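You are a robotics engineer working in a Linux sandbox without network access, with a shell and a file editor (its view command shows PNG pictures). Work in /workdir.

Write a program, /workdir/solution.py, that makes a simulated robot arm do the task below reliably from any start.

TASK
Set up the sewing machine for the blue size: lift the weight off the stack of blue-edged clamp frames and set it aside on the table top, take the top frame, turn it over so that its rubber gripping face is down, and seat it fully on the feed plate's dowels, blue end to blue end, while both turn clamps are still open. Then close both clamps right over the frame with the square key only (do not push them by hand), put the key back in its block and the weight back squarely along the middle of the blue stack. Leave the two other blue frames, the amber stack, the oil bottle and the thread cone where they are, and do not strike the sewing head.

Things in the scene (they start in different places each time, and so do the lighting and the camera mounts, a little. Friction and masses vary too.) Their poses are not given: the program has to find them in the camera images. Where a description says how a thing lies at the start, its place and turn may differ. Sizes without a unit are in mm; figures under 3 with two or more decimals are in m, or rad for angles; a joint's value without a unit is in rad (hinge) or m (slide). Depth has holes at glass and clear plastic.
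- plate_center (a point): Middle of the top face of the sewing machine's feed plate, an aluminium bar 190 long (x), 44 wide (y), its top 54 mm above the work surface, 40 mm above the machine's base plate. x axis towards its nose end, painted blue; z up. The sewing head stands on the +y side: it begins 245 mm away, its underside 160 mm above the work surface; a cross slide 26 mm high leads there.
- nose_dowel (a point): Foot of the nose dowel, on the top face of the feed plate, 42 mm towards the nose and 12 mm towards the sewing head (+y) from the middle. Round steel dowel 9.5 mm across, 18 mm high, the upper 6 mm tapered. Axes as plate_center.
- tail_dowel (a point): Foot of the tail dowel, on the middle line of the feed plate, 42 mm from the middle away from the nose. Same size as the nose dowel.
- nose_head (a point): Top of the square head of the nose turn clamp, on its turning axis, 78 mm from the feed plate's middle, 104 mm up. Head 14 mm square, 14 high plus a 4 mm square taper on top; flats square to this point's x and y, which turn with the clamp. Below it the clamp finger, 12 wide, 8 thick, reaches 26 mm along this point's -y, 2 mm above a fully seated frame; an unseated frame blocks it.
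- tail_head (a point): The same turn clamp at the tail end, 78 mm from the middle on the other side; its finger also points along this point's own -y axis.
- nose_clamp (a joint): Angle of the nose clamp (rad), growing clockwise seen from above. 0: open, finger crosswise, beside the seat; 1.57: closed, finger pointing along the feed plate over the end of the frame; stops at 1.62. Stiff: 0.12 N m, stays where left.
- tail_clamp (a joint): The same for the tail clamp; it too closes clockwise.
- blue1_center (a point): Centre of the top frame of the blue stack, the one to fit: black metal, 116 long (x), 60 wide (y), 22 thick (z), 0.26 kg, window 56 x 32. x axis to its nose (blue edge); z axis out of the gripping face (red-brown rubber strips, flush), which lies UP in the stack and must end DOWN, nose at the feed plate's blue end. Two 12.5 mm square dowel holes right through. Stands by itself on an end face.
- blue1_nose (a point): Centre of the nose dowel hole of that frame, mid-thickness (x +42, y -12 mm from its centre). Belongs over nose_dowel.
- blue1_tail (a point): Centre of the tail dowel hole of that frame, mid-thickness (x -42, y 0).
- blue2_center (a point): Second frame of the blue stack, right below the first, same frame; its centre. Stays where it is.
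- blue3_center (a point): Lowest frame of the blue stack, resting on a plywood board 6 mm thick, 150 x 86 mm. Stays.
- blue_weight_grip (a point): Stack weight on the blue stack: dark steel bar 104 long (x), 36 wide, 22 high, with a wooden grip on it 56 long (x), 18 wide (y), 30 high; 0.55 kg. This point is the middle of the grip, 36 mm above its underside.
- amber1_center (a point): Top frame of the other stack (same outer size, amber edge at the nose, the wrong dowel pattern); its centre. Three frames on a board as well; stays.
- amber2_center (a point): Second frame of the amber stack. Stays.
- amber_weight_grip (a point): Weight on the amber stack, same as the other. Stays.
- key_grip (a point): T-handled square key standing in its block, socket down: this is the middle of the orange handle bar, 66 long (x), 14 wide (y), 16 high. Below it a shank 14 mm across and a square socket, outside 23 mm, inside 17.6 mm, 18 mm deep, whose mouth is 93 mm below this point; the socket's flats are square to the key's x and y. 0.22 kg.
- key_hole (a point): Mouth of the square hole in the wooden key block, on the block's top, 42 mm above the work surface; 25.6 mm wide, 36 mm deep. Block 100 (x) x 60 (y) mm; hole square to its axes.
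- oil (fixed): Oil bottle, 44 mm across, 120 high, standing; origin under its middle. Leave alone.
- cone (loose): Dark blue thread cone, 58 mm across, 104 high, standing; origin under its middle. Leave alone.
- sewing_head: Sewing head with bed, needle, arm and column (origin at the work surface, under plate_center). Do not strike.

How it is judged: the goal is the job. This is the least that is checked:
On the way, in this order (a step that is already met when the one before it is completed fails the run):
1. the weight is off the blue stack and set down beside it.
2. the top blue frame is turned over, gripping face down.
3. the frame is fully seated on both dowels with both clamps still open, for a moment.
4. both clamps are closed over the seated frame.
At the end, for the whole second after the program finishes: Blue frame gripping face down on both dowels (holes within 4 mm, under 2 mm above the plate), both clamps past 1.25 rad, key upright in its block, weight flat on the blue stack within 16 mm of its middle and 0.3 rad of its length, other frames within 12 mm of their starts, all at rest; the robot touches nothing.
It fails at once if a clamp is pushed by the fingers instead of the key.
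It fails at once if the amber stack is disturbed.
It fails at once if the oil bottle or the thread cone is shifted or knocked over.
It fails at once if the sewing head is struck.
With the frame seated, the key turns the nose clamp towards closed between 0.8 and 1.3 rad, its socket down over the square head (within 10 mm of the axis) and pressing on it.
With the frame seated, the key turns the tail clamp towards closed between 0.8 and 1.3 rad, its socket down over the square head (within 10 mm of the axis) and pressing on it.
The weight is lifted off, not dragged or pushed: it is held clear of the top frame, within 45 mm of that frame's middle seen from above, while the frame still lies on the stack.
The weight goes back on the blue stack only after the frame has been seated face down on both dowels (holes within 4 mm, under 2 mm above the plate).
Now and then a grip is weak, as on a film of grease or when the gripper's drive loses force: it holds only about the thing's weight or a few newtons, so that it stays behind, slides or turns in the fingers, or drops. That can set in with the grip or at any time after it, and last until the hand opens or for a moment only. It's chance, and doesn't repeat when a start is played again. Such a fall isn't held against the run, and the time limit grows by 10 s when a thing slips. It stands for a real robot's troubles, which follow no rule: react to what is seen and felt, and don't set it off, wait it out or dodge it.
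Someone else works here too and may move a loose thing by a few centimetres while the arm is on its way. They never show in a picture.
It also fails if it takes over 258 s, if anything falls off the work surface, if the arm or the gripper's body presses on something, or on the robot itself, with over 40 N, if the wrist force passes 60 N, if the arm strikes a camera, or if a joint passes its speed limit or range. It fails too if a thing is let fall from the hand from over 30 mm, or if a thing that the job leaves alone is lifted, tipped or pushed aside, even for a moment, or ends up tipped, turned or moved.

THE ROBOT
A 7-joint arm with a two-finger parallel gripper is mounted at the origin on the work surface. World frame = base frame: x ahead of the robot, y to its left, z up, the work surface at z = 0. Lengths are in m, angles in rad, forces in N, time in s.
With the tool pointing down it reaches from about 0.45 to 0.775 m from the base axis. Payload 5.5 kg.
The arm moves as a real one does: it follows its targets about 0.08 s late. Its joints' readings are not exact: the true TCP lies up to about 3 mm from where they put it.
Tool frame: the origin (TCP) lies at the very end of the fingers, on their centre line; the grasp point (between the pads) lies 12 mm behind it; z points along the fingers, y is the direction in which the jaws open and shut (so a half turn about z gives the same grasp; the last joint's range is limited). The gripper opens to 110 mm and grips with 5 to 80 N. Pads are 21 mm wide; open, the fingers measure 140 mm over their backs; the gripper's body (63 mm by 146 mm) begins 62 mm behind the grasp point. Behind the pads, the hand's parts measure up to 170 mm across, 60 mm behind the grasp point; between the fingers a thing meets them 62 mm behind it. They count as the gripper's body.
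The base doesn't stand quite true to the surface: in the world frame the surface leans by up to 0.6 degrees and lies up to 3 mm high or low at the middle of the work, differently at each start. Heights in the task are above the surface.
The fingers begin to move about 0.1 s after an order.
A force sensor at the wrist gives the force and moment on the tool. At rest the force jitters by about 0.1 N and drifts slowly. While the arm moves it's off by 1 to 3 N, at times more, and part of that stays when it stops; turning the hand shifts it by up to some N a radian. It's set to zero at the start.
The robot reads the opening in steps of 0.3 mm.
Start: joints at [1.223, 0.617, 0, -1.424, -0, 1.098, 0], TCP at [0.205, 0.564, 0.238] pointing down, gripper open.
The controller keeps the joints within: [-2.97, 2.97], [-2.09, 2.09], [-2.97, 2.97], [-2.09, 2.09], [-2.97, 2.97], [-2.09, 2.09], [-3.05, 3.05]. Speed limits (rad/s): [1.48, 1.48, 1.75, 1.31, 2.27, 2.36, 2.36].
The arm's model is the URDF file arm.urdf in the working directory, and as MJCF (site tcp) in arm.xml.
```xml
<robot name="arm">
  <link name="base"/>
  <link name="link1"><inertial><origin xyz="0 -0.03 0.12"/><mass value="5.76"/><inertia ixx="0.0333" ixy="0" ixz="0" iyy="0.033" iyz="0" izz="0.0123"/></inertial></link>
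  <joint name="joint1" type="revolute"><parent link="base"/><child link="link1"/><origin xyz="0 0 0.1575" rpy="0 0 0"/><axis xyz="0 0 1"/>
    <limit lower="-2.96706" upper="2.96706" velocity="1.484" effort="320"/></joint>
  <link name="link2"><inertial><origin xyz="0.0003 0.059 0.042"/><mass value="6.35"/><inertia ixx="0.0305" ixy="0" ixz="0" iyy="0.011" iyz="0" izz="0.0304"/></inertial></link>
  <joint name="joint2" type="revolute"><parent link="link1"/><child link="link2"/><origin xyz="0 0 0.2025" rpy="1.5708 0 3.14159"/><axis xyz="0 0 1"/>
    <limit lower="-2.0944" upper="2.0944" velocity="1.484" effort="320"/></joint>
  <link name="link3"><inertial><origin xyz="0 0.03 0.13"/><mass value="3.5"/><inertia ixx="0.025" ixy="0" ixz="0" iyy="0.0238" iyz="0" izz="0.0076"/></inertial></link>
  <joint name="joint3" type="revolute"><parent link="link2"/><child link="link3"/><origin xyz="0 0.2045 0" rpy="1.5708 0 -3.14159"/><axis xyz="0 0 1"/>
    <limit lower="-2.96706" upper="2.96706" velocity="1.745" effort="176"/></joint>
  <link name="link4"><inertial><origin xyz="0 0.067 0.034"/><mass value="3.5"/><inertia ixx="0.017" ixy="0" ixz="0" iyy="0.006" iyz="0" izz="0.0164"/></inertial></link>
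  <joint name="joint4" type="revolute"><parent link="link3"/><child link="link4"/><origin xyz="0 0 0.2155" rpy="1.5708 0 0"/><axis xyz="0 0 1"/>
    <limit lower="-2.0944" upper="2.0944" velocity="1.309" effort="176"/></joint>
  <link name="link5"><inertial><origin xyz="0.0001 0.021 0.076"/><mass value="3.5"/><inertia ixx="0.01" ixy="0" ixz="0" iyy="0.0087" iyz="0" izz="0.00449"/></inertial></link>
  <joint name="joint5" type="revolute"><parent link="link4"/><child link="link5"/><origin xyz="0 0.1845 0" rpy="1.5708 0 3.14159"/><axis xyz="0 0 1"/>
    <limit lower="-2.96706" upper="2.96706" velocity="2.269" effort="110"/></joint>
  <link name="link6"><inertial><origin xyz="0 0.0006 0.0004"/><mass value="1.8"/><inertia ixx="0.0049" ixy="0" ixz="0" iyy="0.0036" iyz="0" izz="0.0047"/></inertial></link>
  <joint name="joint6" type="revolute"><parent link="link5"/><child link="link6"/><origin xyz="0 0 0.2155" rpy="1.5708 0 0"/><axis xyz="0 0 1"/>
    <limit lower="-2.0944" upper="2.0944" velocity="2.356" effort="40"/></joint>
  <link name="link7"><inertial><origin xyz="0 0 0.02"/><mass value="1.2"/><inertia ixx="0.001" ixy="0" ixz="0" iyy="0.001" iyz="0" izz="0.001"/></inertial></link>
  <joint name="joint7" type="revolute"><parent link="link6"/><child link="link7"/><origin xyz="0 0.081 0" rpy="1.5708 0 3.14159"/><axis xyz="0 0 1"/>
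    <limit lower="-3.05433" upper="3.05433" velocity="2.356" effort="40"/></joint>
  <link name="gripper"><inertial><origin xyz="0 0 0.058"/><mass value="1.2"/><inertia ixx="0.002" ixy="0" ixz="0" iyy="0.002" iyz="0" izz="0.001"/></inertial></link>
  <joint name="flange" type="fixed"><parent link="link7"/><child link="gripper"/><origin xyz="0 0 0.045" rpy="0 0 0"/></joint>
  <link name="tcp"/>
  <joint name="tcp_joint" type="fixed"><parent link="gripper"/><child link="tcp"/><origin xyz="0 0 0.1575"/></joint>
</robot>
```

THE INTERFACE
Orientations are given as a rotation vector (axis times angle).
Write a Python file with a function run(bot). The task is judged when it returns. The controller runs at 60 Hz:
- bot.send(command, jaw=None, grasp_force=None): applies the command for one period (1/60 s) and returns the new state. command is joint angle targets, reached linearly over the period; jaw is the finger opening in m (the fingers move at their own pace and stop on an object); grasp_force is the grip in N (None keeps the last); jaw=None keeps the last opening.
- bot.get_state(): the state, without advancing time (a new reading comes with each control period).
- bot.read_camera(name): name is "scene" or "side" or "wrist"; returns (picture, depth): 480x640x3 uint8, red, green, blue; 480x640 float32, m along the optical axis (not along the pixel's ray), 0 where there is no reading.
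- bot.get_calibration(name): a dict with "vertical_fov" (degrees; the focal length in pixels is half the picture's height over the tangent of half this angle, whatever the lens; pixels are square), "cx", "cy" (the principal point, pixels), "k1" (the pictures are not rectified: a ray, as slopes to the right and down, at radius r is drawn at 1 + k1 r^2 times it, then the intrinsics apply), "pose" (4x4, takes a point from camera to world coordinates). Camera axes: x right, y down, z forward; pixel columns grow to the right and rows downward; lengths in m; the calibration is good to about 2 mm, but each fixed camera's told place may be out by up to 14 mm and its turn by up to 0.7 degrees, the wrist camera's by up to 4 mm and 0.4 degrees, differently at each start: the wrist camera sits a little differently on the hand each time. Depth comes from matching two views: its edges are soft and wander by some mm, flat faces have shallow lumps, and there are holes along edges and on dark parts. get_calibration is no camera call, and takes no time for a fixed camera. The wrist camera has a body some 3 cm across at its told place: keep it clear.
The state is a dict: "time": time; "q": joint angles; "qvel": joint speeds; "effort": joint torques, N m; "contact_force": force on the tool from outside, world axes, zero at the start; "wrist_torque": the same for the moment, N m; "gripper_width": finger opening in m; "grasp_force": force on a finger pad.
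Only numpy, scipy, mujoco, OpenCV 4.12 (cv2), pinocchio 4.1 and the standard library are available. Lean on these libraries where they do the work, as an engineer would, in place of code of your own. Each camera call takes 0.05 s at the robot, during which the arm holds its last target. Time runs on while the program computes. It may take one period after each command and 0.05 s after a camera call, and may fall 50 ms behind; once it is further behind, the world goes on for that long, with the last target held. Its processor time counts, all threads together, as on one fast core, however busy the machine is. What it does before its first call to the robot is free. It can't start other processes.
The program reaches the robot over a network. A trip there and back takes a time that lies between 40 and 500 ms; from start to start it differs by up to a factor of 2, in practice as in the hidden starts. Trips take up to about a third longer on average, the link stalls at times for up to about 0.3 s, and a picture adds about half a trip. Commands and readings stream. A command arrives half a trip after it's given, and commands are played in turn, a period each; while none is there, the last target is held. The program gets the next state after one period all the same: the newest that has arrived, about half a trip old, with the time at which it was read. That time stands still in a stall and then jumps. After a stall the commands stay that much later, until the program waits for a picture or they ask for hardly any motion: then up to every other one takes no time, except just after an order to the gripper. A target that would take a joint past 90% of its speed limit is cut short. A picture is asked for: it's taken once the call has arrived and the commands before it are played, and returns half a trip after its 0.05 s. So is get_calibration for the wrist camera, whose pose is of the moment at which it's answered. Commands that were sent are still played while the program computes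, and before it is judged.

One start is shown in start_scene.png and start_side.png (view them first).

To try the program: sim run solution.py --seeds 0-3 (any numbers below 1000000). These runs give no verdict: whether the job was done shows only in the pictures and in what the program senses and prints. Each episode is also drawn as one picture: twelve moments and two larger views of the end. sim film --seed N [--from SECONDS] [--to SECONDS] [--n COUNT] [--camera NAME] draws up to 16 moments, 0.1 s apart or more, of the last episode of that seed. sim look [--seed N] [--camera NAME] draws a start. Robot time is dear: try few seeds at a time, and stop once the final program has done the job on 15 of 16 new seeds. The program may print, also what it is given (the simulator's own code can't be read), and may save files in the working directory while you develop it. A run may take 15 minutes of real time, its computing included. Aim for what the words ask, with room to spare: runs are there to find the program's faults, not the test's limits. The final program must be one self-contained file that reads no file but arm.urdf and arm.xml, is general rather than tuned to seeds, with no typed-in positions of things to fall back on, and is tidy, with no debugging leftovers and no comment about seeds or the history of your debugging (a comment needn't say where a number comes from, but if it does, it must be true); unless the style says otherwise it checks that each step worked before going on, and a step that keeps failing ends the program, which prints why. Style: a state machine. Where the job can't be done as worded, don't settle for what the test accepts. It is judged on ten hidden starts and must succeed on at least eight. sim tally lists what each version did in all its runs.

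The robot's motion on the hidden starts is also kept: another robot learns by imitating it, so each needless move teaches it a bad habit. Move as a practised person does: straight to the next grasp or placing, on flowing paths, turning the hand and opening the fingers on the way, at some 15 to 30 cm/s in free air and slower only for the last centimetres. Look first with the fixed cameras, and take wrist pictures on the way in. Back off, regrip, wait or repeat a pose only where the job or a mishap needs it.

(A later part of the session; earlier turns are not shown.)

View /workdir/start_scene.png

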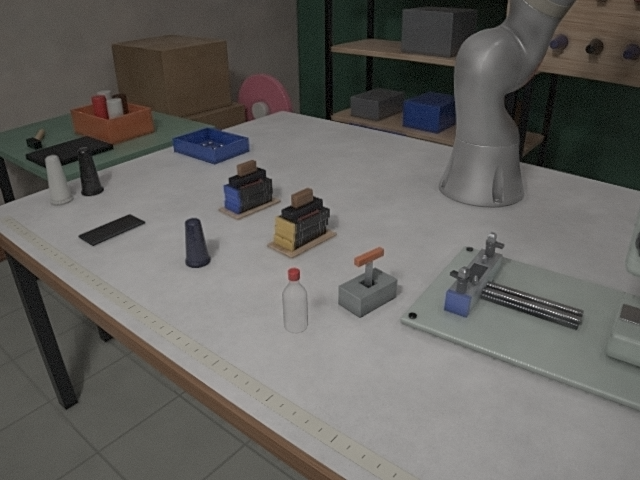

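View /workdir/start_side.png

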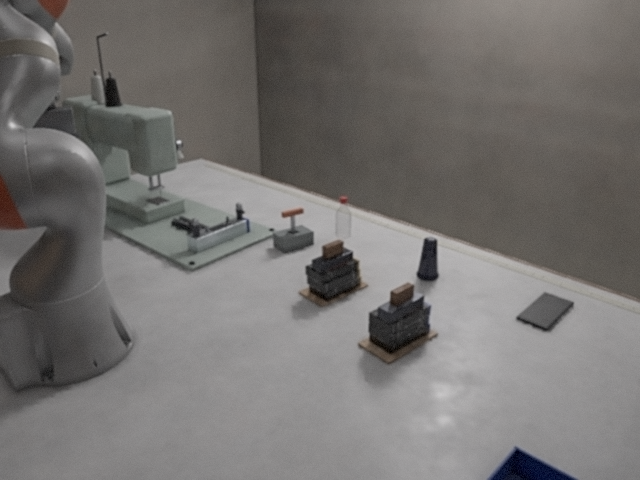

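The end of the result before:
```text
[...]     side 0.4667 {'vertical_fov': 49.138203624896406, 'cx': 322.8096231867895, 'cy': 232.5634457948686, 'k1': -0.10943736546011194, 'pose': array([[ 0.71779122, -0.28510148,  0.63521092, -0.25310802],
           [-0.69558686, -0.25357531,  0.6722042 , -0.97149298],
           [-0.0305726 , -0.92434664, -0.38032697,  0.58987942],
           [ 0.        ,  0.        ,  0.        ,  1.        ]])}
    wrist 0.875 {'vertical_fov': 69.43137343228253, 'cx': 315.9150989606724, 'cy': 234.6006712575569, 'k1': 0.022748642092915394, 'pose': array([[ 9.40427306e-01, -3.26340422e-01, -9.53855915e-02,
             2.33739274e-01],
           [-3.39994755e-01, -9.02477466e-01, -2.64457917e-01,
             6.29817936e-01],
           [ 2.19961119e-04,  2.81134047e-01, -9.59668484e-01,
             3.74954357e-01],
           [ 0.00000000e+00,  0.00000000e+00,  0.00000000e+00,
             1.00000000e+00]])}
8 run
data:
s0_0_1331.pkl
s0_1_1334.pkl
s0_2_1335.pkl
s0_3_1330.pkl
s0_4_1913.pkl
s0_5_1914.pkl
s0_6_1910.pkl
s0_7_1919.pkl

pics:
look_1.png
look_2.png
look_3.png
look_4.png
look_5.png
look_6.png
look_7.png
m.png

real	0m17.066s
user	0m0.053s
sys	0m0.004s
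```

```bash
cd /workdir; cat > dev/util.py <<'E'
import numpy as np, cv2, pickle, glob
def rays(c):
    f=240/np.tan(np.radians(c['vertical_fov'])/2)
    u,v=np.meshgrid(np.arange(640.),np.arange(480.))
    xd,yd=(u-c['cx'])/f,(v-c['cy'])/f
    x,y=xd,yd
    for _ in range(8):
        s=1+c['k1']*(x*x+y*y); x,y=xd/s,yd/s
    return np.dstack([x,y,np.ones_like(x)])
def cloud(v):
    im,d,c=v
    P=rays(c)*d[...,None]
    return P@c['pose'][:3,:3].T+c['pose'][:3,3]
def top(v,x0=.25,x1=.95,y0=-.6,y1=.6,res=.002,zmax=.16):
    P=cloud(v); m=(v[1]>0)&(P[...,2]<.25); p=P[m]; c=v[0][m]
    o=np.argsort(p[:,2]); p=p[o]; c=c[o]
    H,W=int((x1-x0)/res),int((y1-y0)/res)
    i=((x1-p[:,0])/res).astype(int); j=((y1-p[:,1])/res).astype(int)
    k=(i>=0)&(i<H)&(j>=0)&(j<W)
    a=np.zeros((H,W,3),np.uint8); a[i[k],j[k]]=c[k][:,::-1]
    z=np.zeros((H,W),np.uint8); z[i[k],j[k]]=np.clip((p[k,2]+.02)/zmax*255,1,255)
    zz=cv2.applyColorMap(z,cv2.COLORMAP_TURBO); zz[z==0]=0
    return a,zz
E
cat > /tmp/a.py <<'E'
import sys; sys.path.insert(0,'dev')
from util import *
d=pickle.load(open(sorted(glob.glob('data/s0_*'))[0],'rb'))
rows=[]
for n in('scene','side'):
    a,z=top(d[n]); rows.append(np.hstack([a,z]))
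    P=cloud(d[n]); zz=np.clip((P[...,2]+.02)/.16*255,1,255).astype(np.uint8); q=cv2.applyColorMap(zz,cv2.COLORMAP_TURBO); q[d[n][1]==0]=0
    cv2.imwrite(f'pics/{n}_z.png',cv2.resize(np.hstack([d[n][0][...,::-1],q])[120:400],None,fx=1.5,fy=1.5))
cv2.imwrite('pics/m.png',np.vstack(rows))
cv2.imwrite('pics/m2.png',np.vstack([cv2.imread(f'pics/{n}_z.png') for n in ('scene','side')]))
E
python3 /tmp/a.py
```

View /workdir/pics/m.png

View /workdir/pics/m2.png

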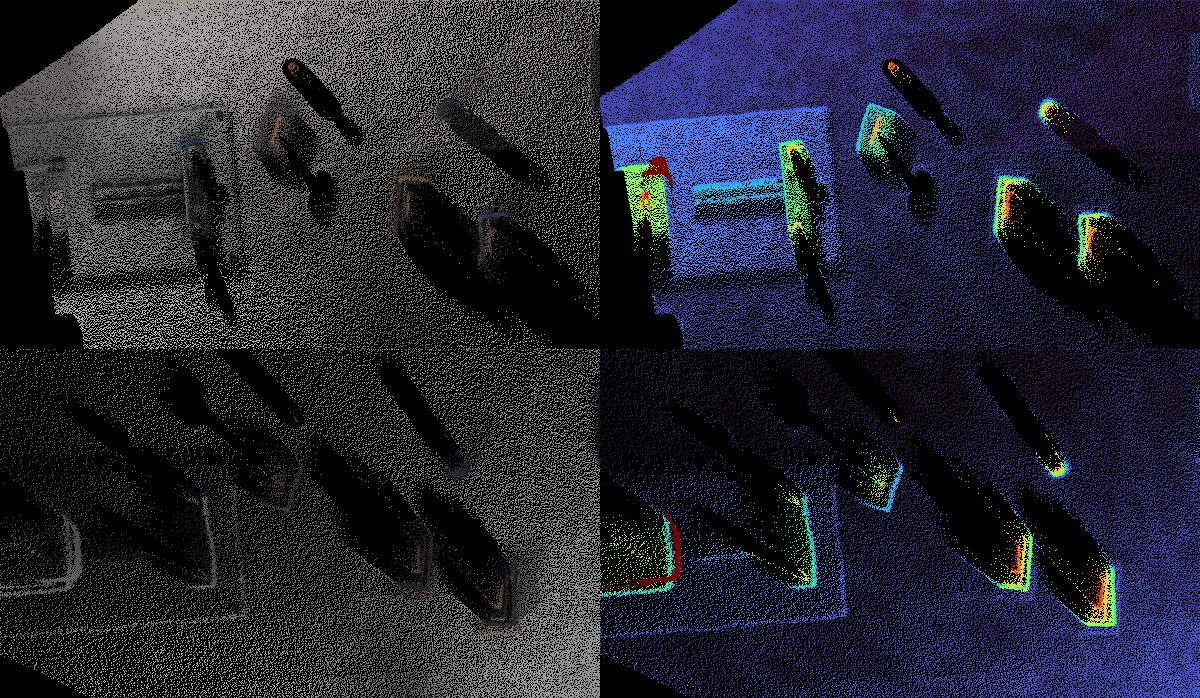

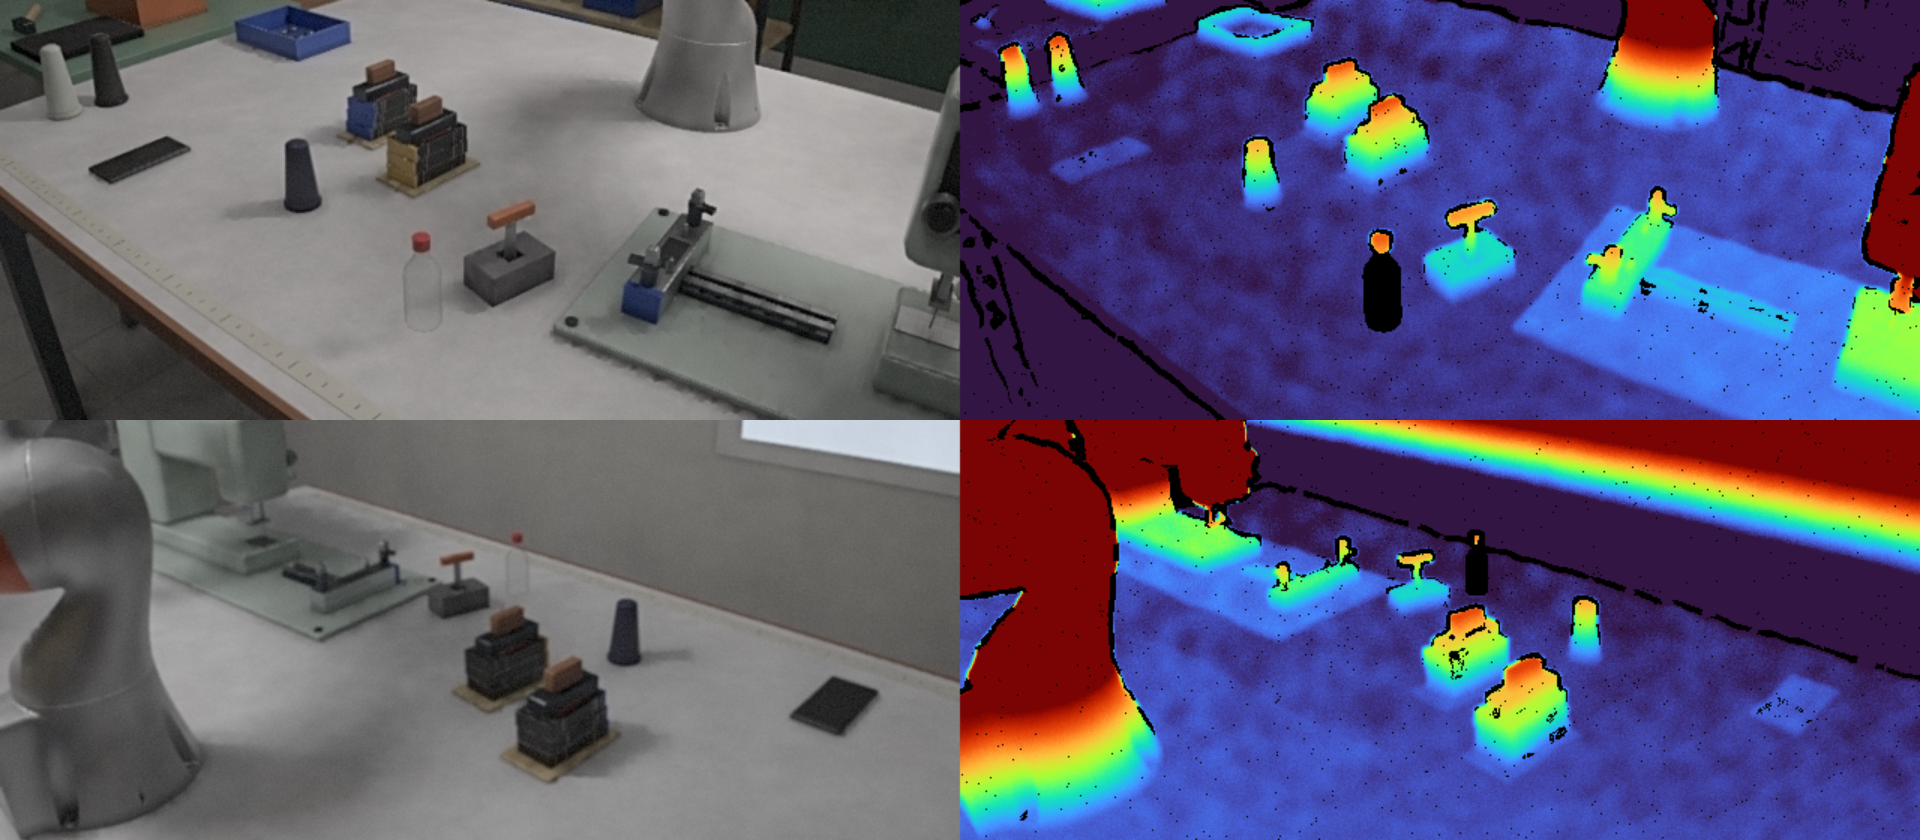

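```bash
cd /workdir; cat > /tmp/a.py <<'E'
import sys; sys.path.insert(0,'dev')
from util import *
from scipy import ndimage as ni
np.set_printoptions(precision=3,suppress=True,linewidth=160)
for f in sorted(glob.glob('data/s0_*')):
    d=pickle.load(open(f,'rb')); print(f)
    for n in ('scene','side'):
        v=d[n]; P=cloud(v); ok=(v[1]>0)&(P[...,0]>.2)&(P[...,0]<.9)&(abs(P[...,1])<.65)
        p=P[ok]; c=v[0][ok].astype(float); co=np.zeros(3)
        for g in (.04,.015,.006,.004):
            A=np.c_[p[:,:2],np.ones(len(p))]; m=abs(p[:,2]-A@co)<g; co=np.linalg.lstsq(A[m],p[m,2],rcond=None)[0]
        h=p[:,2]-A@co; print(n,'plane',co*1000,'sd',h[m].std()*1000,'white',np.median(c[m],0))
        if n=='side': continue
        k=(h>.035)&(h<.15); ij=((p[k,:2]-[.2,-.65])/.005).astype(int); G=np.zeros((141,261)); np.add.at(G,tuple(ij.T),1)
        L,N=ni.label(G>=2,np.ones((3,3))); l=L[tuple(ij.T)]
        for i in range(1,N+1):
            q=p[k][l==i]; hh=h[k][l==i]
            if len(q)<40: continue
            r=cv2.minAreaRect(q[:,:2].astype(np.float32)); t=hh>np.percentile(hh,97)-.012
            print('   ',len(q),np.array(r[0]),np.array(r[1]),round(r[2]),'top',np.percentile(hh,97).round(3),np.median(c[k][l==i][t],0))
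E
python3 /tmp/a.py
```

```text
data/s0_0_1331.pkl
scene plane [-7.637  5.817 -6.877] sd 1.6014788249562304 white [147. 144. 143.]
    1169 [ 0.473 -0.371] [0.063 0.122] 65 top 0.118 [90. 65. 53.]
    1983 [0.566 0.203] [0.207 0.058] 6 top 0.095 [68.5 70.  71. ]
    3283 [0.544 0.507] [0.158 0.086] 10 top 0.117 [57. 59. 58.]
    1557 [ 0.539 -0.211] [0.062 0.127] 69 top 0.119 [82. 61. 51.]
    1408 [0.686 0.045] [0.07  0.104] 73 top 0.107 [126.5  85.   66. ]
    533 [ 0.727 -0.296] [0.035 0.046] 63 top 0.102 [41. 41. 47.]
    118 [0.813 0.013] [0.029 0.017] 43 top 0.121 [109.  56.  55.]
side plane [-14.098  -1.79   -3.311] sd 1.6876763401403883 white [139. 138. 138.]
data/s0_1_1334.pkl
scene plane [ -0.191  18.861 -13.517] sd 1.5867388136073068 white [156. 152. 150.]
    1847 [0.521 0.244] [0.053 0.199] 84 top 0.092 [77. 77. 79.]
    1186 [ 0.504 -0.352] [0.067 0.128] 51 top 0.113 [100.  74.  56.]
    1879 [0.555 0.518] [0.159 0.063] 15 top 0.065 [ 97. 100.  95.]
    1662 [ 0.546 -0.146] [0.07  0.124] 48 top 0.119 [104.  76.  58.]
    1035 [0.591 0.03 ] [0.07  0.104] 70 top 0.104 [148. 100.  76.]
    404 [ 0.703 -0.306] [0.035 0.037] 45 top 0.103 [45.  45.5 54.5]
    103 [0.748 0.097] [0.035 0.016] 34 top 0.121 [121.  62.  61.]
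side plane [11.484 13.145  1.132] sd 1.6801822944410998 white [176. 172. 170.]
data/s0_2_1335.pkl
scene plane [  9.104  -1.243 -10.783] sd 1.6132001232111932 white [149. 146. 139.]
    1482 [0.462 0.206] [0.201 0.053] 1 top 0.091 [73. 71. 71.]
    1791 [0.462 0.49 ] [0.165 0.066] 16 top 0.099 [58. 54. 50.]
    1141 [ 0.487 -0.406] [0.05  0.124] 59 top 0.115 [95. 72. 57.]
    1440 [ 0.59  -0.143] [0.065 0.139] 78 top 0.119 [98. 77. 61.]
    866 [ 0.631 -0.009] [0.116 0.061] 21 top 0.106 [148.  98.  75.]
    474 [ 0.706 -0.292] [0.05 0.04] 54 top 0.102 [51.  51.5 61. ]
    90 [0.74  0.099] [0.021 0.016] 33 top 0.12 [128.5  61.   58.5]
side plane [ 12.535  -7.747 -20.022] sd 1.6784101284128772 white [162. 161. 157.]
data/s0_3_1330.pkl
scene plane [-10.094  16.328  18.806] sd 1.6243512920592336 white [144. 143. 139.]
    1018 [ 0.464 -0.348] [0.064 0.123] 75 top 0.116 [105.  81.  68.]
    2210 [0.573 0.226] [0.062 0.206] 84 top 0.093 [89.  91.  90.5]
    3998 [0.624 0.523] [0.178 0.102] 17 top 0.072 [81. 84. 81.]
    1924 [ 0.619 -0.14 ] [0.057 0.13 ] 59 top 0.12 [98. 76. 62.]
    1218 [0.647 0.036] [0.068 0.103] 71 top 0.105 [146.5 110.   89.5]
    517 [ 0.73  -0.306] [0.053 0.042] 49 top 0.103 [61. 61. 67.]
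    92 [0.787 0.016] [0.031 0.014] 43 top 0.119 [119.5  70.   68. ]
side plane [-10.026  11.343  -0.173] sd 1.6817187181516848 white [147. 143. 139.]
data/s0_4_1913.pkl
scene plane [-7.019  5.842 12.133] sd 1.645295017410214 white [156. 154. 150.]
    1176 [ 0.504 -0.336] [0.074 0.132] 71 top 0.117 [103.  80.  66.]
    1674 [ 0.542 -0.184] [0.075 0.128] 78 top 0.118 [102.  79.  66.]
    2159 [0.582 0.235] [0.059 0.205] 88 top 0.091 [70. 69. 71.]
    2285 [0.604 0.513] [0.168 0.063] 16 top 0.066 [67. 69. 65.]
    1370 [0.701 0.053] [0.066 0.102] 70 top 0.106 [148.  99.  81.]
    500 [ 0.733 -0.256] [0.037 0.039] 41 top 0.102 [48.5 48.  56.5]
    101 [0.791 0.002] [0.041 0.016] 49 top 0.12 [110.   57.   55.5]
side plane [ 3.292 15.951  6.801] sd 1.6805370462462317 white [160. 158. 156.]
data/s0_5_1914.pkl
scene plane [-3.934  3.269  6.068] sd 1.565203537097159 white [142. 139. 137.]
    1741 [0.499 0.242] [0.054 0.198] 89 top 0.094 [80. 77. 79.]
    1671 [0.513 0.522] [0.156 0.057] 14 top 0.067 [103. 104. 100.]
    832 [ 0.558 -0.375] [0.121 0.055] 33 top 0.119 [115.  91.  75.]
    1848 [ 0.648 -0.173] [0.073 0.13 ] 63 top 0.119 [77. 59. 50.]
    1064 [ 0.691 -0.041] [0.106 0.063] 16 top 0.105 [138. 101.  85.]
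    499 [ 0.723 -0.299] [0.044 0.048] 66 top 0.102 [41.  40.5 46. ]
    126 [0.834 0.004] [0.029 0.021] 51 top 0.121 [95. 58. 57.]
side plane [ 1.579  1.036 10.531] sd 1.6944356586684113 white [150. 147. 146.]
data/s0_6_1910.pkl
scene plane [-14.217  -0.179  21.396] sd 1.61247401209786 white [152. 145. 144.]
    1995 [0.554 0.225] [0.058 0.209] 84 top 0.092 [79. 76. 78.]
    1269 [ 0.548 -0.356] [0.069 0.124] 53 top 0.115 [70. 55. 49.]
    1507 [ 0.548 -0.204] [0.073 0.131] 64 top 0.12 [85. 69. 61.]
    4141 [0.589 0.54 ] [0.158 0.12 ] 2 top 0.077 [71. 70. 69.]
    739 [0.603 0.001] [0.118 0.058] 22 top 0.106 [149. 112. 100.]
    527 [ 0.732 -0.318] [0.038 0.05 ] 81 top 0.103 [55. 53. 56.]
    102 [0.747 0.091] [0.029 0.016] 37 top 0.121 [100.5  66.   65. ]
side plane [-10.794   3.385   3.864] sd 1.7089147612897941 white [164. 158. 158.]
data/s0_7_1919.pkl
scene plane [-3.708 11.432  6.555] sd 1.5541425940675666 white [150. 147. 142.]
    1214 [ 0.483 -0.349] [0.067 0.14 ] 74 top 0.115 [82. 66. 57.]
    2082 [0.533 0.223] [0.056 0.193] 86 top 0.094 [75.  75.5 73.5]
    1890 [0.551 0.497] [0.173 0.056] 14 top 0.067 [110. 113. 108.]
    1765 [ 0.549 -0.169] [0.07  0.129] 54 top 0.12 [97. 77. 65.]
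    1326 [ 0.695 -0.013] [0.07  0.107] 85 top 0.105 [127.  86.  67.]
    540 [ 0.739 -0.266] [0.061 0.035] 12 top 0.102 [59. 58. 66.]
    118 [0.728 0.085] [0.027 0.017] 34 top 0.121 [132.  68.  66.]
side plane [ 3.891  9.632 -0.504] sd 1.69926756818221 white [174. 174. 171.]
```

```bash
cd /workdir; cat > dev/kin.py <<'E'
import numpy as np, mujoco
from scipy.spatial.transform import Rotation as Rot
m=mujoco.MjModel.from_xml_path('/workdir/arm.xml'); d=mujoco.MjData(m)
def fk(q):
    d.qpos[:]=q; mujoco.mj_kinematics(m,d); T=np.eye(4); T[:3,:3]=d.site_xmat[0].reshape(3,3); T[:3,3]=d.site_xpos[0]; return T
def ik(T,q,n=60):
    q=np.array(q,float); J=np.zeros((6,7))
    for _ in range(n):
        C=fk(q); e=np.r_[T[:3,3]-C[:3,3],Rot.from_matrix(T[:3,:3]@C[:3,:3].T).as_rotvec()]
        if abs(e).max()<1e-5: return q
        mujoco.mj_comPos(m,d); mujoco.mj_jacSite(m,d,J[:3],J[3:],0); J[:,2]=0
        dq=J.T@np.linalg.solve(J@J.T+1e-4*np.eye(6),e); q+=dq*min(1,.4/abs(dq).max())
    return None
def pose(p,z,x):
    z=np.array(z,float);z/=np.linalg.norm(z); x=np.array(x,float); x-=z*(x@z); x/=np.linalg.norm(x)
    T=np.eye(4); T[:3,:3]=np.c_[x,np.cross(z,x),z]; T[:3,3]=p; return T
E
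cat > /tmp/a.py <<'E'
import sys; sys.path.insert(0,'dev')
from util import *; from kin import *
np.set_printoptions(precision=4,suppress=True,linewidth=160)
D=pickle.load(open(sorted(glob.glob('data/s0_*'))[0],'rb'))
T=fk(D['state']['q']); print(T); print(np.linalg.inv(T)@D['wrist'][2]['pose'])
for r in (.33,.38,.43,.5,.6):
  for tilt in (60,70):
    for yaw in (90,70,110,50,130):
        t,y=np.radians([tilt,yaw]); z=np.array([np.sin(t)*np.cos(y),np.sin(t)*np.sin(y),-np.cos(t)])
        q=ik(pose(np.array([r,0,.058])+.012*z,z,[0,0,-1]),[-.4,.7,0,-1.7,-.9,1.2,2.5])
        print(r,tilt,yaw,None if q is None else np.degrees(q).round())
E
python3 /tmp/a.py
```

```text
[[-0.3408 -0.9401  0.0005  0.2045]
 [-0.9401  0.3408  0.0015  0.5641]
 [-0.0016  0.     -1.      0.2375]
 [ 0.      0.      0.      1.    ]]
[[-0.0009  0.9592  0.2827 -0.072 ]
 [-1.     -0.0008 -0.0005 -0.0051]
 [-0.0002 -0.2827  0.9592 -0.1373]
 [ 0.      0.      0.      1.    ]]
0.33 60 90 [ -35.   57.    0. -115.   51.   65.  187.]
0.33 60 70 [ -42.   56.    0. -126.   70.   59.  178.]
0.33 60 110 [ -28.   59.    0. -106.   37.   72.  191.]
0.33 60 50 [ -45.   58.    0. -137.   94.   60.  163.]
0.33 60 130 [-21.  61.   0. -98.  26.  79. 191.]
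0.33 70 90 [ -38.   63.    0. -111.   51.   74.  185.]
0.33 70 70 [ -45.   63.    0. -122.   67.   68.  175.]
0.33 70 110 [ -30.   65.    0. -100.   38.   81.  189.]
0.33 70 50 [ -50.   66.    0. -132.   88.   68.  160.]
0.33 70 130 [-22.  67.   0. -92.  27.  89. 190.]
0.38 60 90 [ -32.   58.    0. -109.   53.   67.  192.]
0.38 60 70 [ -36.   56.    0. -120.   72.   61.  184.]
0.38 60 110 [-26.  61.   0. -98.  39.  76. 195.]
0.38 60 50 [ -38.   57.    0. -132.   97.   61.  170.]
0.38 60 130 [-19.  63.   0. -89.  27.  84. 194.]
0.38 70 90 [ -34.   64.    0. -104.   53.   77.  190.]
0.38 70 70 [ -39.   63.    0. -116.   70.   70.  181.]
0.38 70 110 [-27.  67.   0. -93.  40.  85. 194.]
0.38 70 50 [ -42.   64.    0. -128.   92.   70.  167.]
0.38 70 130 [-20.  70.   0. -83.  28.  94. 193.]
0.43 60 90 [ -29.   60.    0. -102.   54.   70.  197.]
0.43 60 70 [ -32.   57.    0. -114.   73.   62.  190.]
0.43 60 110 [-23.  63.   0. -90.  40.  80. 200.]
0.43 60 50 [ -33.   56.    0. -126.   99.   60.  177.]
0.43 60 130 [-17.  67.   0. -79.  28.  89. 198.]
0.43 70 90 [-31.  66.   0. -97.  55.  79. 195.]
0.43 70 70 [ -35.   63.    0. -111.   73.   72.  186.]
0.43 70 110 [-25.  69.   0. -84.  42.  89. 198.]
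0.43 70 50 [ -36.   63.    0. -123.   96.   71.  173.]
0.43 70 130 [-18.  73.   0. -73.  30.  99. 197.]
0.5 60 90 [-25.  63.   0. -91.  55.  74. 205.]
0.5 60 70 [ -28.   59.    0. -104.   73.   64.  198.]
0.5 60 110 [-21.  68.   0. -77.  41.  86. 206.]
0.5 60 50 [ -27.   57.    0. -117.   99.   59.  187.]
0.5 60 130 [-15.  73.   0. -64.  30.  97. 203.]
0.5 70 90 [-27.  69.   0. -86.  58.  83. 202.]
0.5 70 70 [ -30.   65.    0. -101.   75.   73.  194.]
0.5 70 110 [-22.  74.   0. -71.  44.  95. 205.]
0.5 70 50 [ -30.   63.    0. -115.   99.   70.  182.]
0.5 70 130 [-16.  79.   0. -56.  33. 108. 204.]
0.6 60 90 [-21.  70.   0. -72.  55.  79. 216.]
0.6 60 70 [-23.  64.   0. -88.  72.  65. 211.]
0.6 60 110 [-18.  77.   0. -53.  43.  95. 217.]
0.6 60 50 [ -22.   59.    0. -103.   97.   56.  201.]
0.6 60 130 [-13.  87.   0. -31.  34. 112. 215.]
0.6 70 90 [-23.  75.   0. -67.  60.  87. 214.]
0.6 70 70 [-25.  69.   0. -85.  77.  74. 207.]
0.6 70 110 [-19.  84.   0. -45.  49. 104. 218.]
0.6 70 50 [ -24.   65.    0. -101.  100.   67.  195.]
0.6 70 130 [-14.  99.   0. -12.  43. 126. 223.]
```

```bash
cd /workdir; cat > /tmp/a.py <<'E'
import sys; sys.path.insert(0,'dev')
from util import *; from kin import *
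np.set_printoptions(precision=1,suppress=True,linewidth=160)
ims=[]
for f in sorted(glob.glob('data/s0_*')):
    D=pickle.load(open(f,'rb')); T=fk(D['state']['q']); v=D['wrist']
    P=(cloud(v)-T[:3,3])@T[:3,:3]*1000
    ims.append(np.hstack([v[0][260:420,:,::-1],cv2.applyColorMap(np.clip(v[1][260:420]/.2*255,0,255).astype(np.uint8),cv2.COLORMAP_TURBO)]))
    print(v[1][v[1]>0].min()*1000,P[330,110],P[330,480],P[440,320],P[335,160],P[330,440])
cv2.imwrite('pics/m.png',np.vstack(ims))
E
python3 /tmp/a.py
```

View /workdir/pics/m.png

```text
50.11587 [ -8.8  63.1 -35. ] [ -9.9 -58.8 -36.9] [-23.2  -5.8 -91.6] [  5.5  56.7 -15.8] [  0.7 -52.7 -19.9]
51.599976 [ -7.8  64.2 -33.4] [ -7.3 -61.1 -32.6] [-20.   -5.9 -88.7] [  1.8  53.8 -21.5] [  5.8 -56.  -11.7]
50.000572 [-10.7  61.1 -38.1] [ -9.2 -59.4 -35.7] [-25.6  -5.8 -94. ] [  2.5  54.4 -20.4] [  5.1 -55.5 -12.8]
50.66802 [ -8.6  63.3 -34.8] [ -7.9 -60.5 -33.7] [-22.3  -5.8 -90.8] [  0.6  52.9 -23.4] [  6.5 -56.5 -10.5]
50.000065 [-13.3  58.2 -42.4] [ -8.9 -59.7 -35.2] [-27.   -5.8 -95.3] [  2.   53.9 -21.3] [  9.1 -58.2  -6.3]
50.000538 [ -9.9  61.9 -36.8] [ -7.8 -60.6 -33.4] [-23.5  -5.8 -92. ] [  1.3  53.4 -22.4] [  7.4 -57.1  -9. ]
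50.0 [-11.3  60.4 -39.1] [ -9.7 -58.9 -36.5] [-24.6  -5.8 -92.9] [  2.3  54.2 -20.7] [  5.1 -55.6 -12.7]
50.000065 [-10.4  61.4 -37.6] [-10.9 -57.9 -38.5] [-23.6  -5.8 -92.1] [  3.4  55.1 -19. ] [  3.4 -54.4 -15.5]
```

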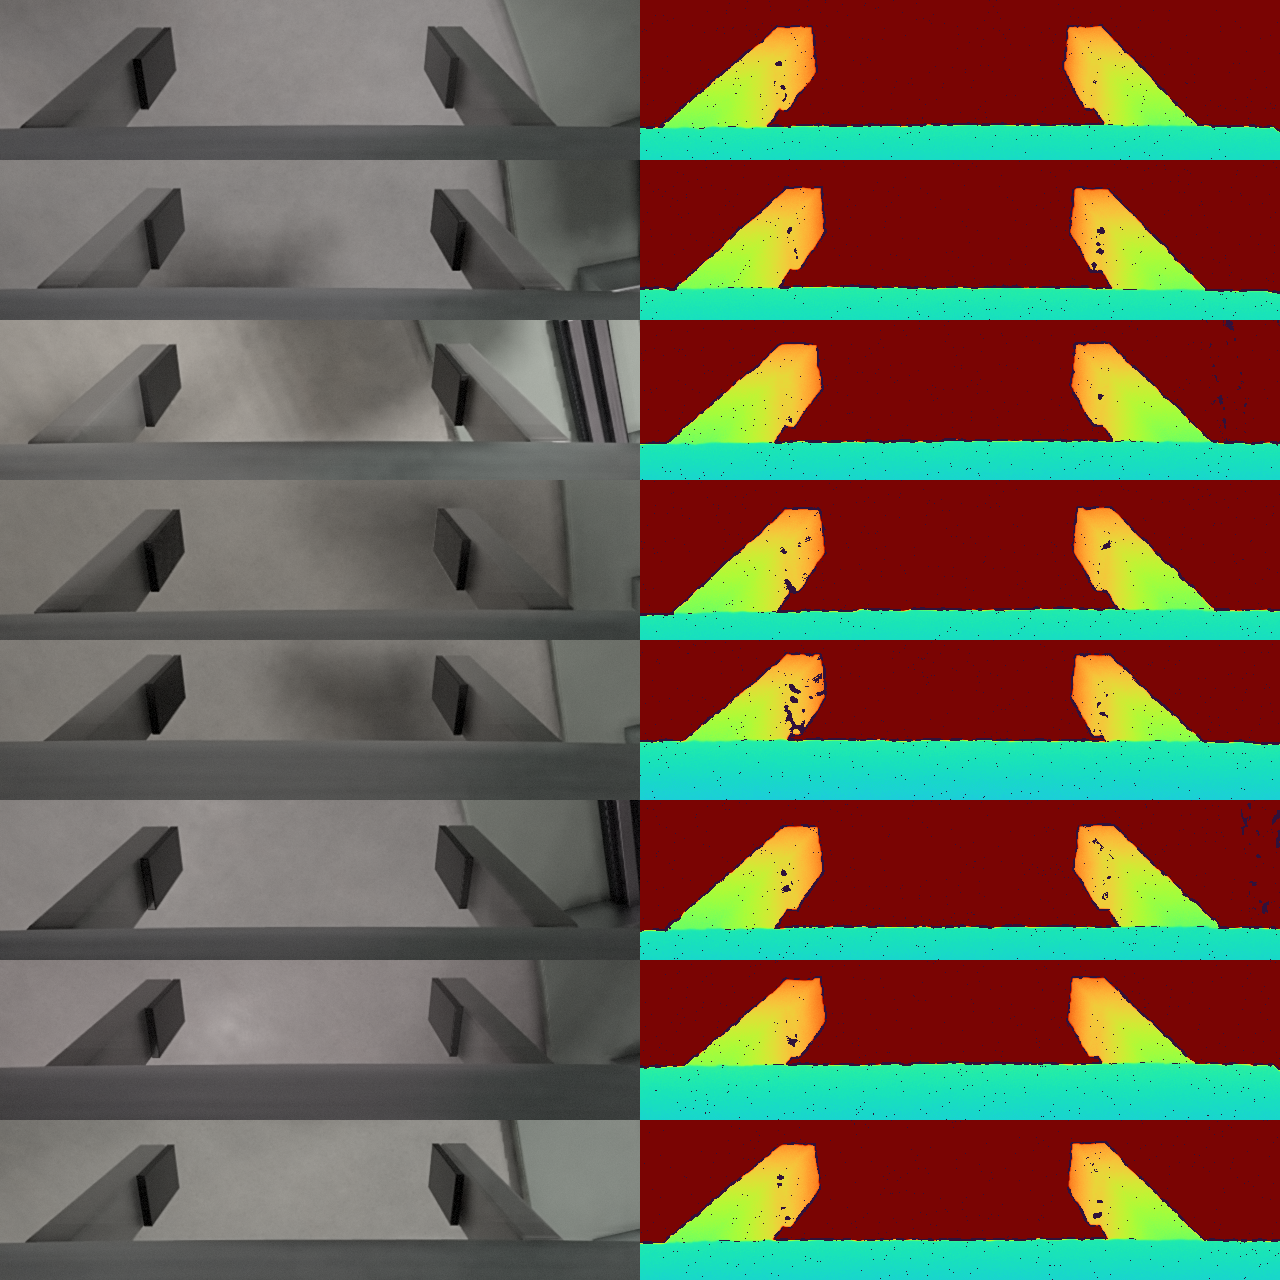

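```bash
cd /workdir; cat > dev/probe1.py <<'E'
import numpy as np, pickle, time, os, sys, cv2
sys.path.insert(0,'/workdir/dev')
from kin import *
from util import cloud
from scipy import ndimage as ni
def run(bot):
    D={'views':[],'log':[]}
    D['scene']=bot.read_camera('scene')+(bot.get_calibration('scene'),)
    D['side']=bot.read_camera('side')+(bot.get_calibration('side'),)
    cw=bot.get_calibration('wrist'); q=bot.get_state()['q'].copy(); X=np.linalg.inv(fk(q))@cw['pose']
    v=D['scene'];P=cloud(v); ok=(v[1]>0)&(P[...,0]>.2)&(P[...,0]<.9)&(abs(P[...,1])<.65)
    p=P[ok]; c=v[0][ok].astype(float); co=np.zeros(3)
    for g in (.04,.015,.006,.004):
        A=np.c_[p[:,:2],np.ones(len(p))]; m=abs(p[:,2]-A@co)<g; co=np.linalg.lstsq(A[m],p[m,2],rcond=None)[0]
    h=p[:,2]-A@co
    k=(h>.035)&(h<.15); ij=((p[k,:2]-[.2,-.65])/.005).astype(int); G=np.zeros((141,261)); np.add.at(G,tuple(ij.T),1)
    L,N=ni.label(G>=2,np.ones((3,3))); l=L[tuple(ij.T)]; obs=[]
    for i in range(1,N+1):
        s=p[k][l==i]
        if len(s)<650: continue
        r=cv2.minAreaRect(s[:,:2].astype(np.float32)); a=np.radians(r[2]-(90 if r[1][1]>r[1][0] else 0))
        obs.append((r[0][0],r[0][1],(a+np.pi/2)%np.pi-np.pi/2))
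    obs.sort(key=lambda o:o[1]); print(np.round(obs,3)); D['obs']=obs
    st={'q':q}
    def send(q,jaw=None):
        s=bot.send(q,jaw=jaw); D['log'].append((q.copy(),s)); return s
    def go(q1,jaw=None):
        q0=st['q']; n=int(60*max(.8,1.9*(abs(q1-q0)/np.array([1.48,1.48,1.75,1.31,2.27,2.36,2.36])).max()/.7,np.linalg.norm(fk(q1)[:3,3]-fk(q0)[:3,3])/.2))
        for t in np.linspace(0,1,n): send(q0+(q1-q0)*(10*t**3-15*t**4+6*t**5),jaw)
        for _ in range(6): send(q1)
        st['q']=q1
    def look(n):
        im,d=bot.read_camera('wrist'); s=bot.get_state(); D['views'].append((n,im,d,dict(cw,pose=fk(s['q'])@X),s,st['q']))
    def at(o,z,tilt,cam,dx=0,dy=0):
        u=np.array([np.cos(o[2]),np.sin(o[2]),0]); t=np.radians(tilt); a=-u*np.sin(t)+np.array([0,0,-np.cos(t)])
        T=pose(np.array([o[0],o[1],z])+u*dx+np.cross([0,0,1],u)*dy,a,u*cam)
        az=np.arctan2(o[1],o[0]); q=ik(T,[az,.6,0,-1.5,0,1.1,0 if cam<0 else np.pi+az-o[2]])
        q[6]=np.clip((q[6]+np.pi)%(2*np.pi)-np.pi,-3,3); return q
    look('start')
    s0,s1,key,pl=obs[:4]
    go(at((.43,.25,.4),.25,0,-1))
    go(at(pl,.17,0,-1,dx=-.02)); look('plate_v')
    go(at(key,.17,0,-1)); look('key')
    go(at(s1,.18,0,-1),.05); look('s1_out')
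    go(at(s0,.18,0,1),.05); look('s0_in')
    go(at(s0,.15,30,1,dx=.0),.09); look('s0_tilt')
    go(at(s1,.2,0,1),.06); look('s1_in')
    go(at((.47,0,0),.25,0,-1),.06)
    go(at(pl,.17,30,1,dy=-.09),.06); look('plate_side')
    go(at(pl,.13,30,1),.06); look('plate_tilt')
    go(at(pl,.22,0,1),.014); look('plate_in')
    go(at((.46,-.01,0),.22,0,-1))
    go(at((.46,-.01,0),.012,0,-1)); look('table')
    f0=bot.get_state()['contact_force'][2]; z=.012; D['touch']=len(D['log'])
    while z>-.012:
        z-=.003/60; st['q']=at((.46,-.01,0),z,0,-1); s=send(st['q'])
        if s['contact_force'][2]-f0>10: break
    for _ in range(40): s=send(st['q'])
    print('touch',z,fk(s['q'])[2,3],s['contact_force'])
    go(at((.46,-.01,0),.03,0,-1))
    pickle.dump(D,open(f'/workdir/data/p1_{int(obs[3][0]*1e4)}.pkl','wb'))
E
sim run dev/probe1.py --seeds 0-2; ls data pics
```

```text
seed 0: stopped at 36.09 s: the force at the wrist passed 60 N (36.09 s, 0.07 s of it while the program computed)
  peaks (forces smoothed over 0.04 s; joint_speed as a share of its limit): {'wrist_N': 60.52, 'joint_speed': 0.7}
  printed:
    [[ 0.464 -0.348 -0.27 ]
     [ 0.619 -0.14  -0.541]
     [ 0.647  0.036 -0.333]
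     [ 0.573  0.226 -0.104]
     [ 0.624  0.523  0.293]]
seed 1: ran (35.29 s, 0.15 s of it while the program computed)
  peaks (forces smoothed over 0.04 s; joint_speed as a share of its limit): {'wrist_N': 44.09, 'joint_speed': 0.7}
  printed:
    [[ 0.473 -0.371 -0.438]
     [ 0.539 -0.211 -0.371]
     [ 0.686  0.045 -0.293]
     [ 0.566  0.203  0.101]
     [ 0.544  0.507  0.176]]
    touch 0.0005000000000000453 0.0010515283944547704 [-13.72215536   0.21427058  43.44790479]
seed 2: stopped at 32.80 s: the force at the wrist passed 60 N (32.8 s, 0.12 s of it while the program computed)
  peaks (forces smoothed over 0.04 s; joint_speed as a share of its limit): {'wrist_N': 61.4, 'joint_speed': 0.7}
  printed:
    [[ 0.504 -0.352 -0.687]
     [ 0.546 -0.146 -0.73 ]
     [ 0.591  0.03  -0.348]
     [ 0.521  0.244 -0.107]
     [ 0.555  0.518  0.262]]
seed 0 drawn, picture: /workdir/pics/film_11_0.png
seed 1 drawn, picture: /workdir/pics/film_11_1.png
seed 2 drawn, picture: /workdir/pics/film_11_2.png
3 run
data:
p1_5662.pkl
s0_0_1331.pkl
s0_1_1334.pkl
s0_2_1335.pkl
s0_3_1330.pkl
s0_4_1913.pkl
s0_5_1914.pkl
s0_6_1910.pkl
s0_7_1919.pkl

pics:
film_11_0.png
film_11_1.png
film_11_2.png
look_1.png
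look_2.png
look_3.png
look_4.png
look_5.png
look_6.png
look_7.png
m.png
m2.png
scene_z.png
side_z.png
```

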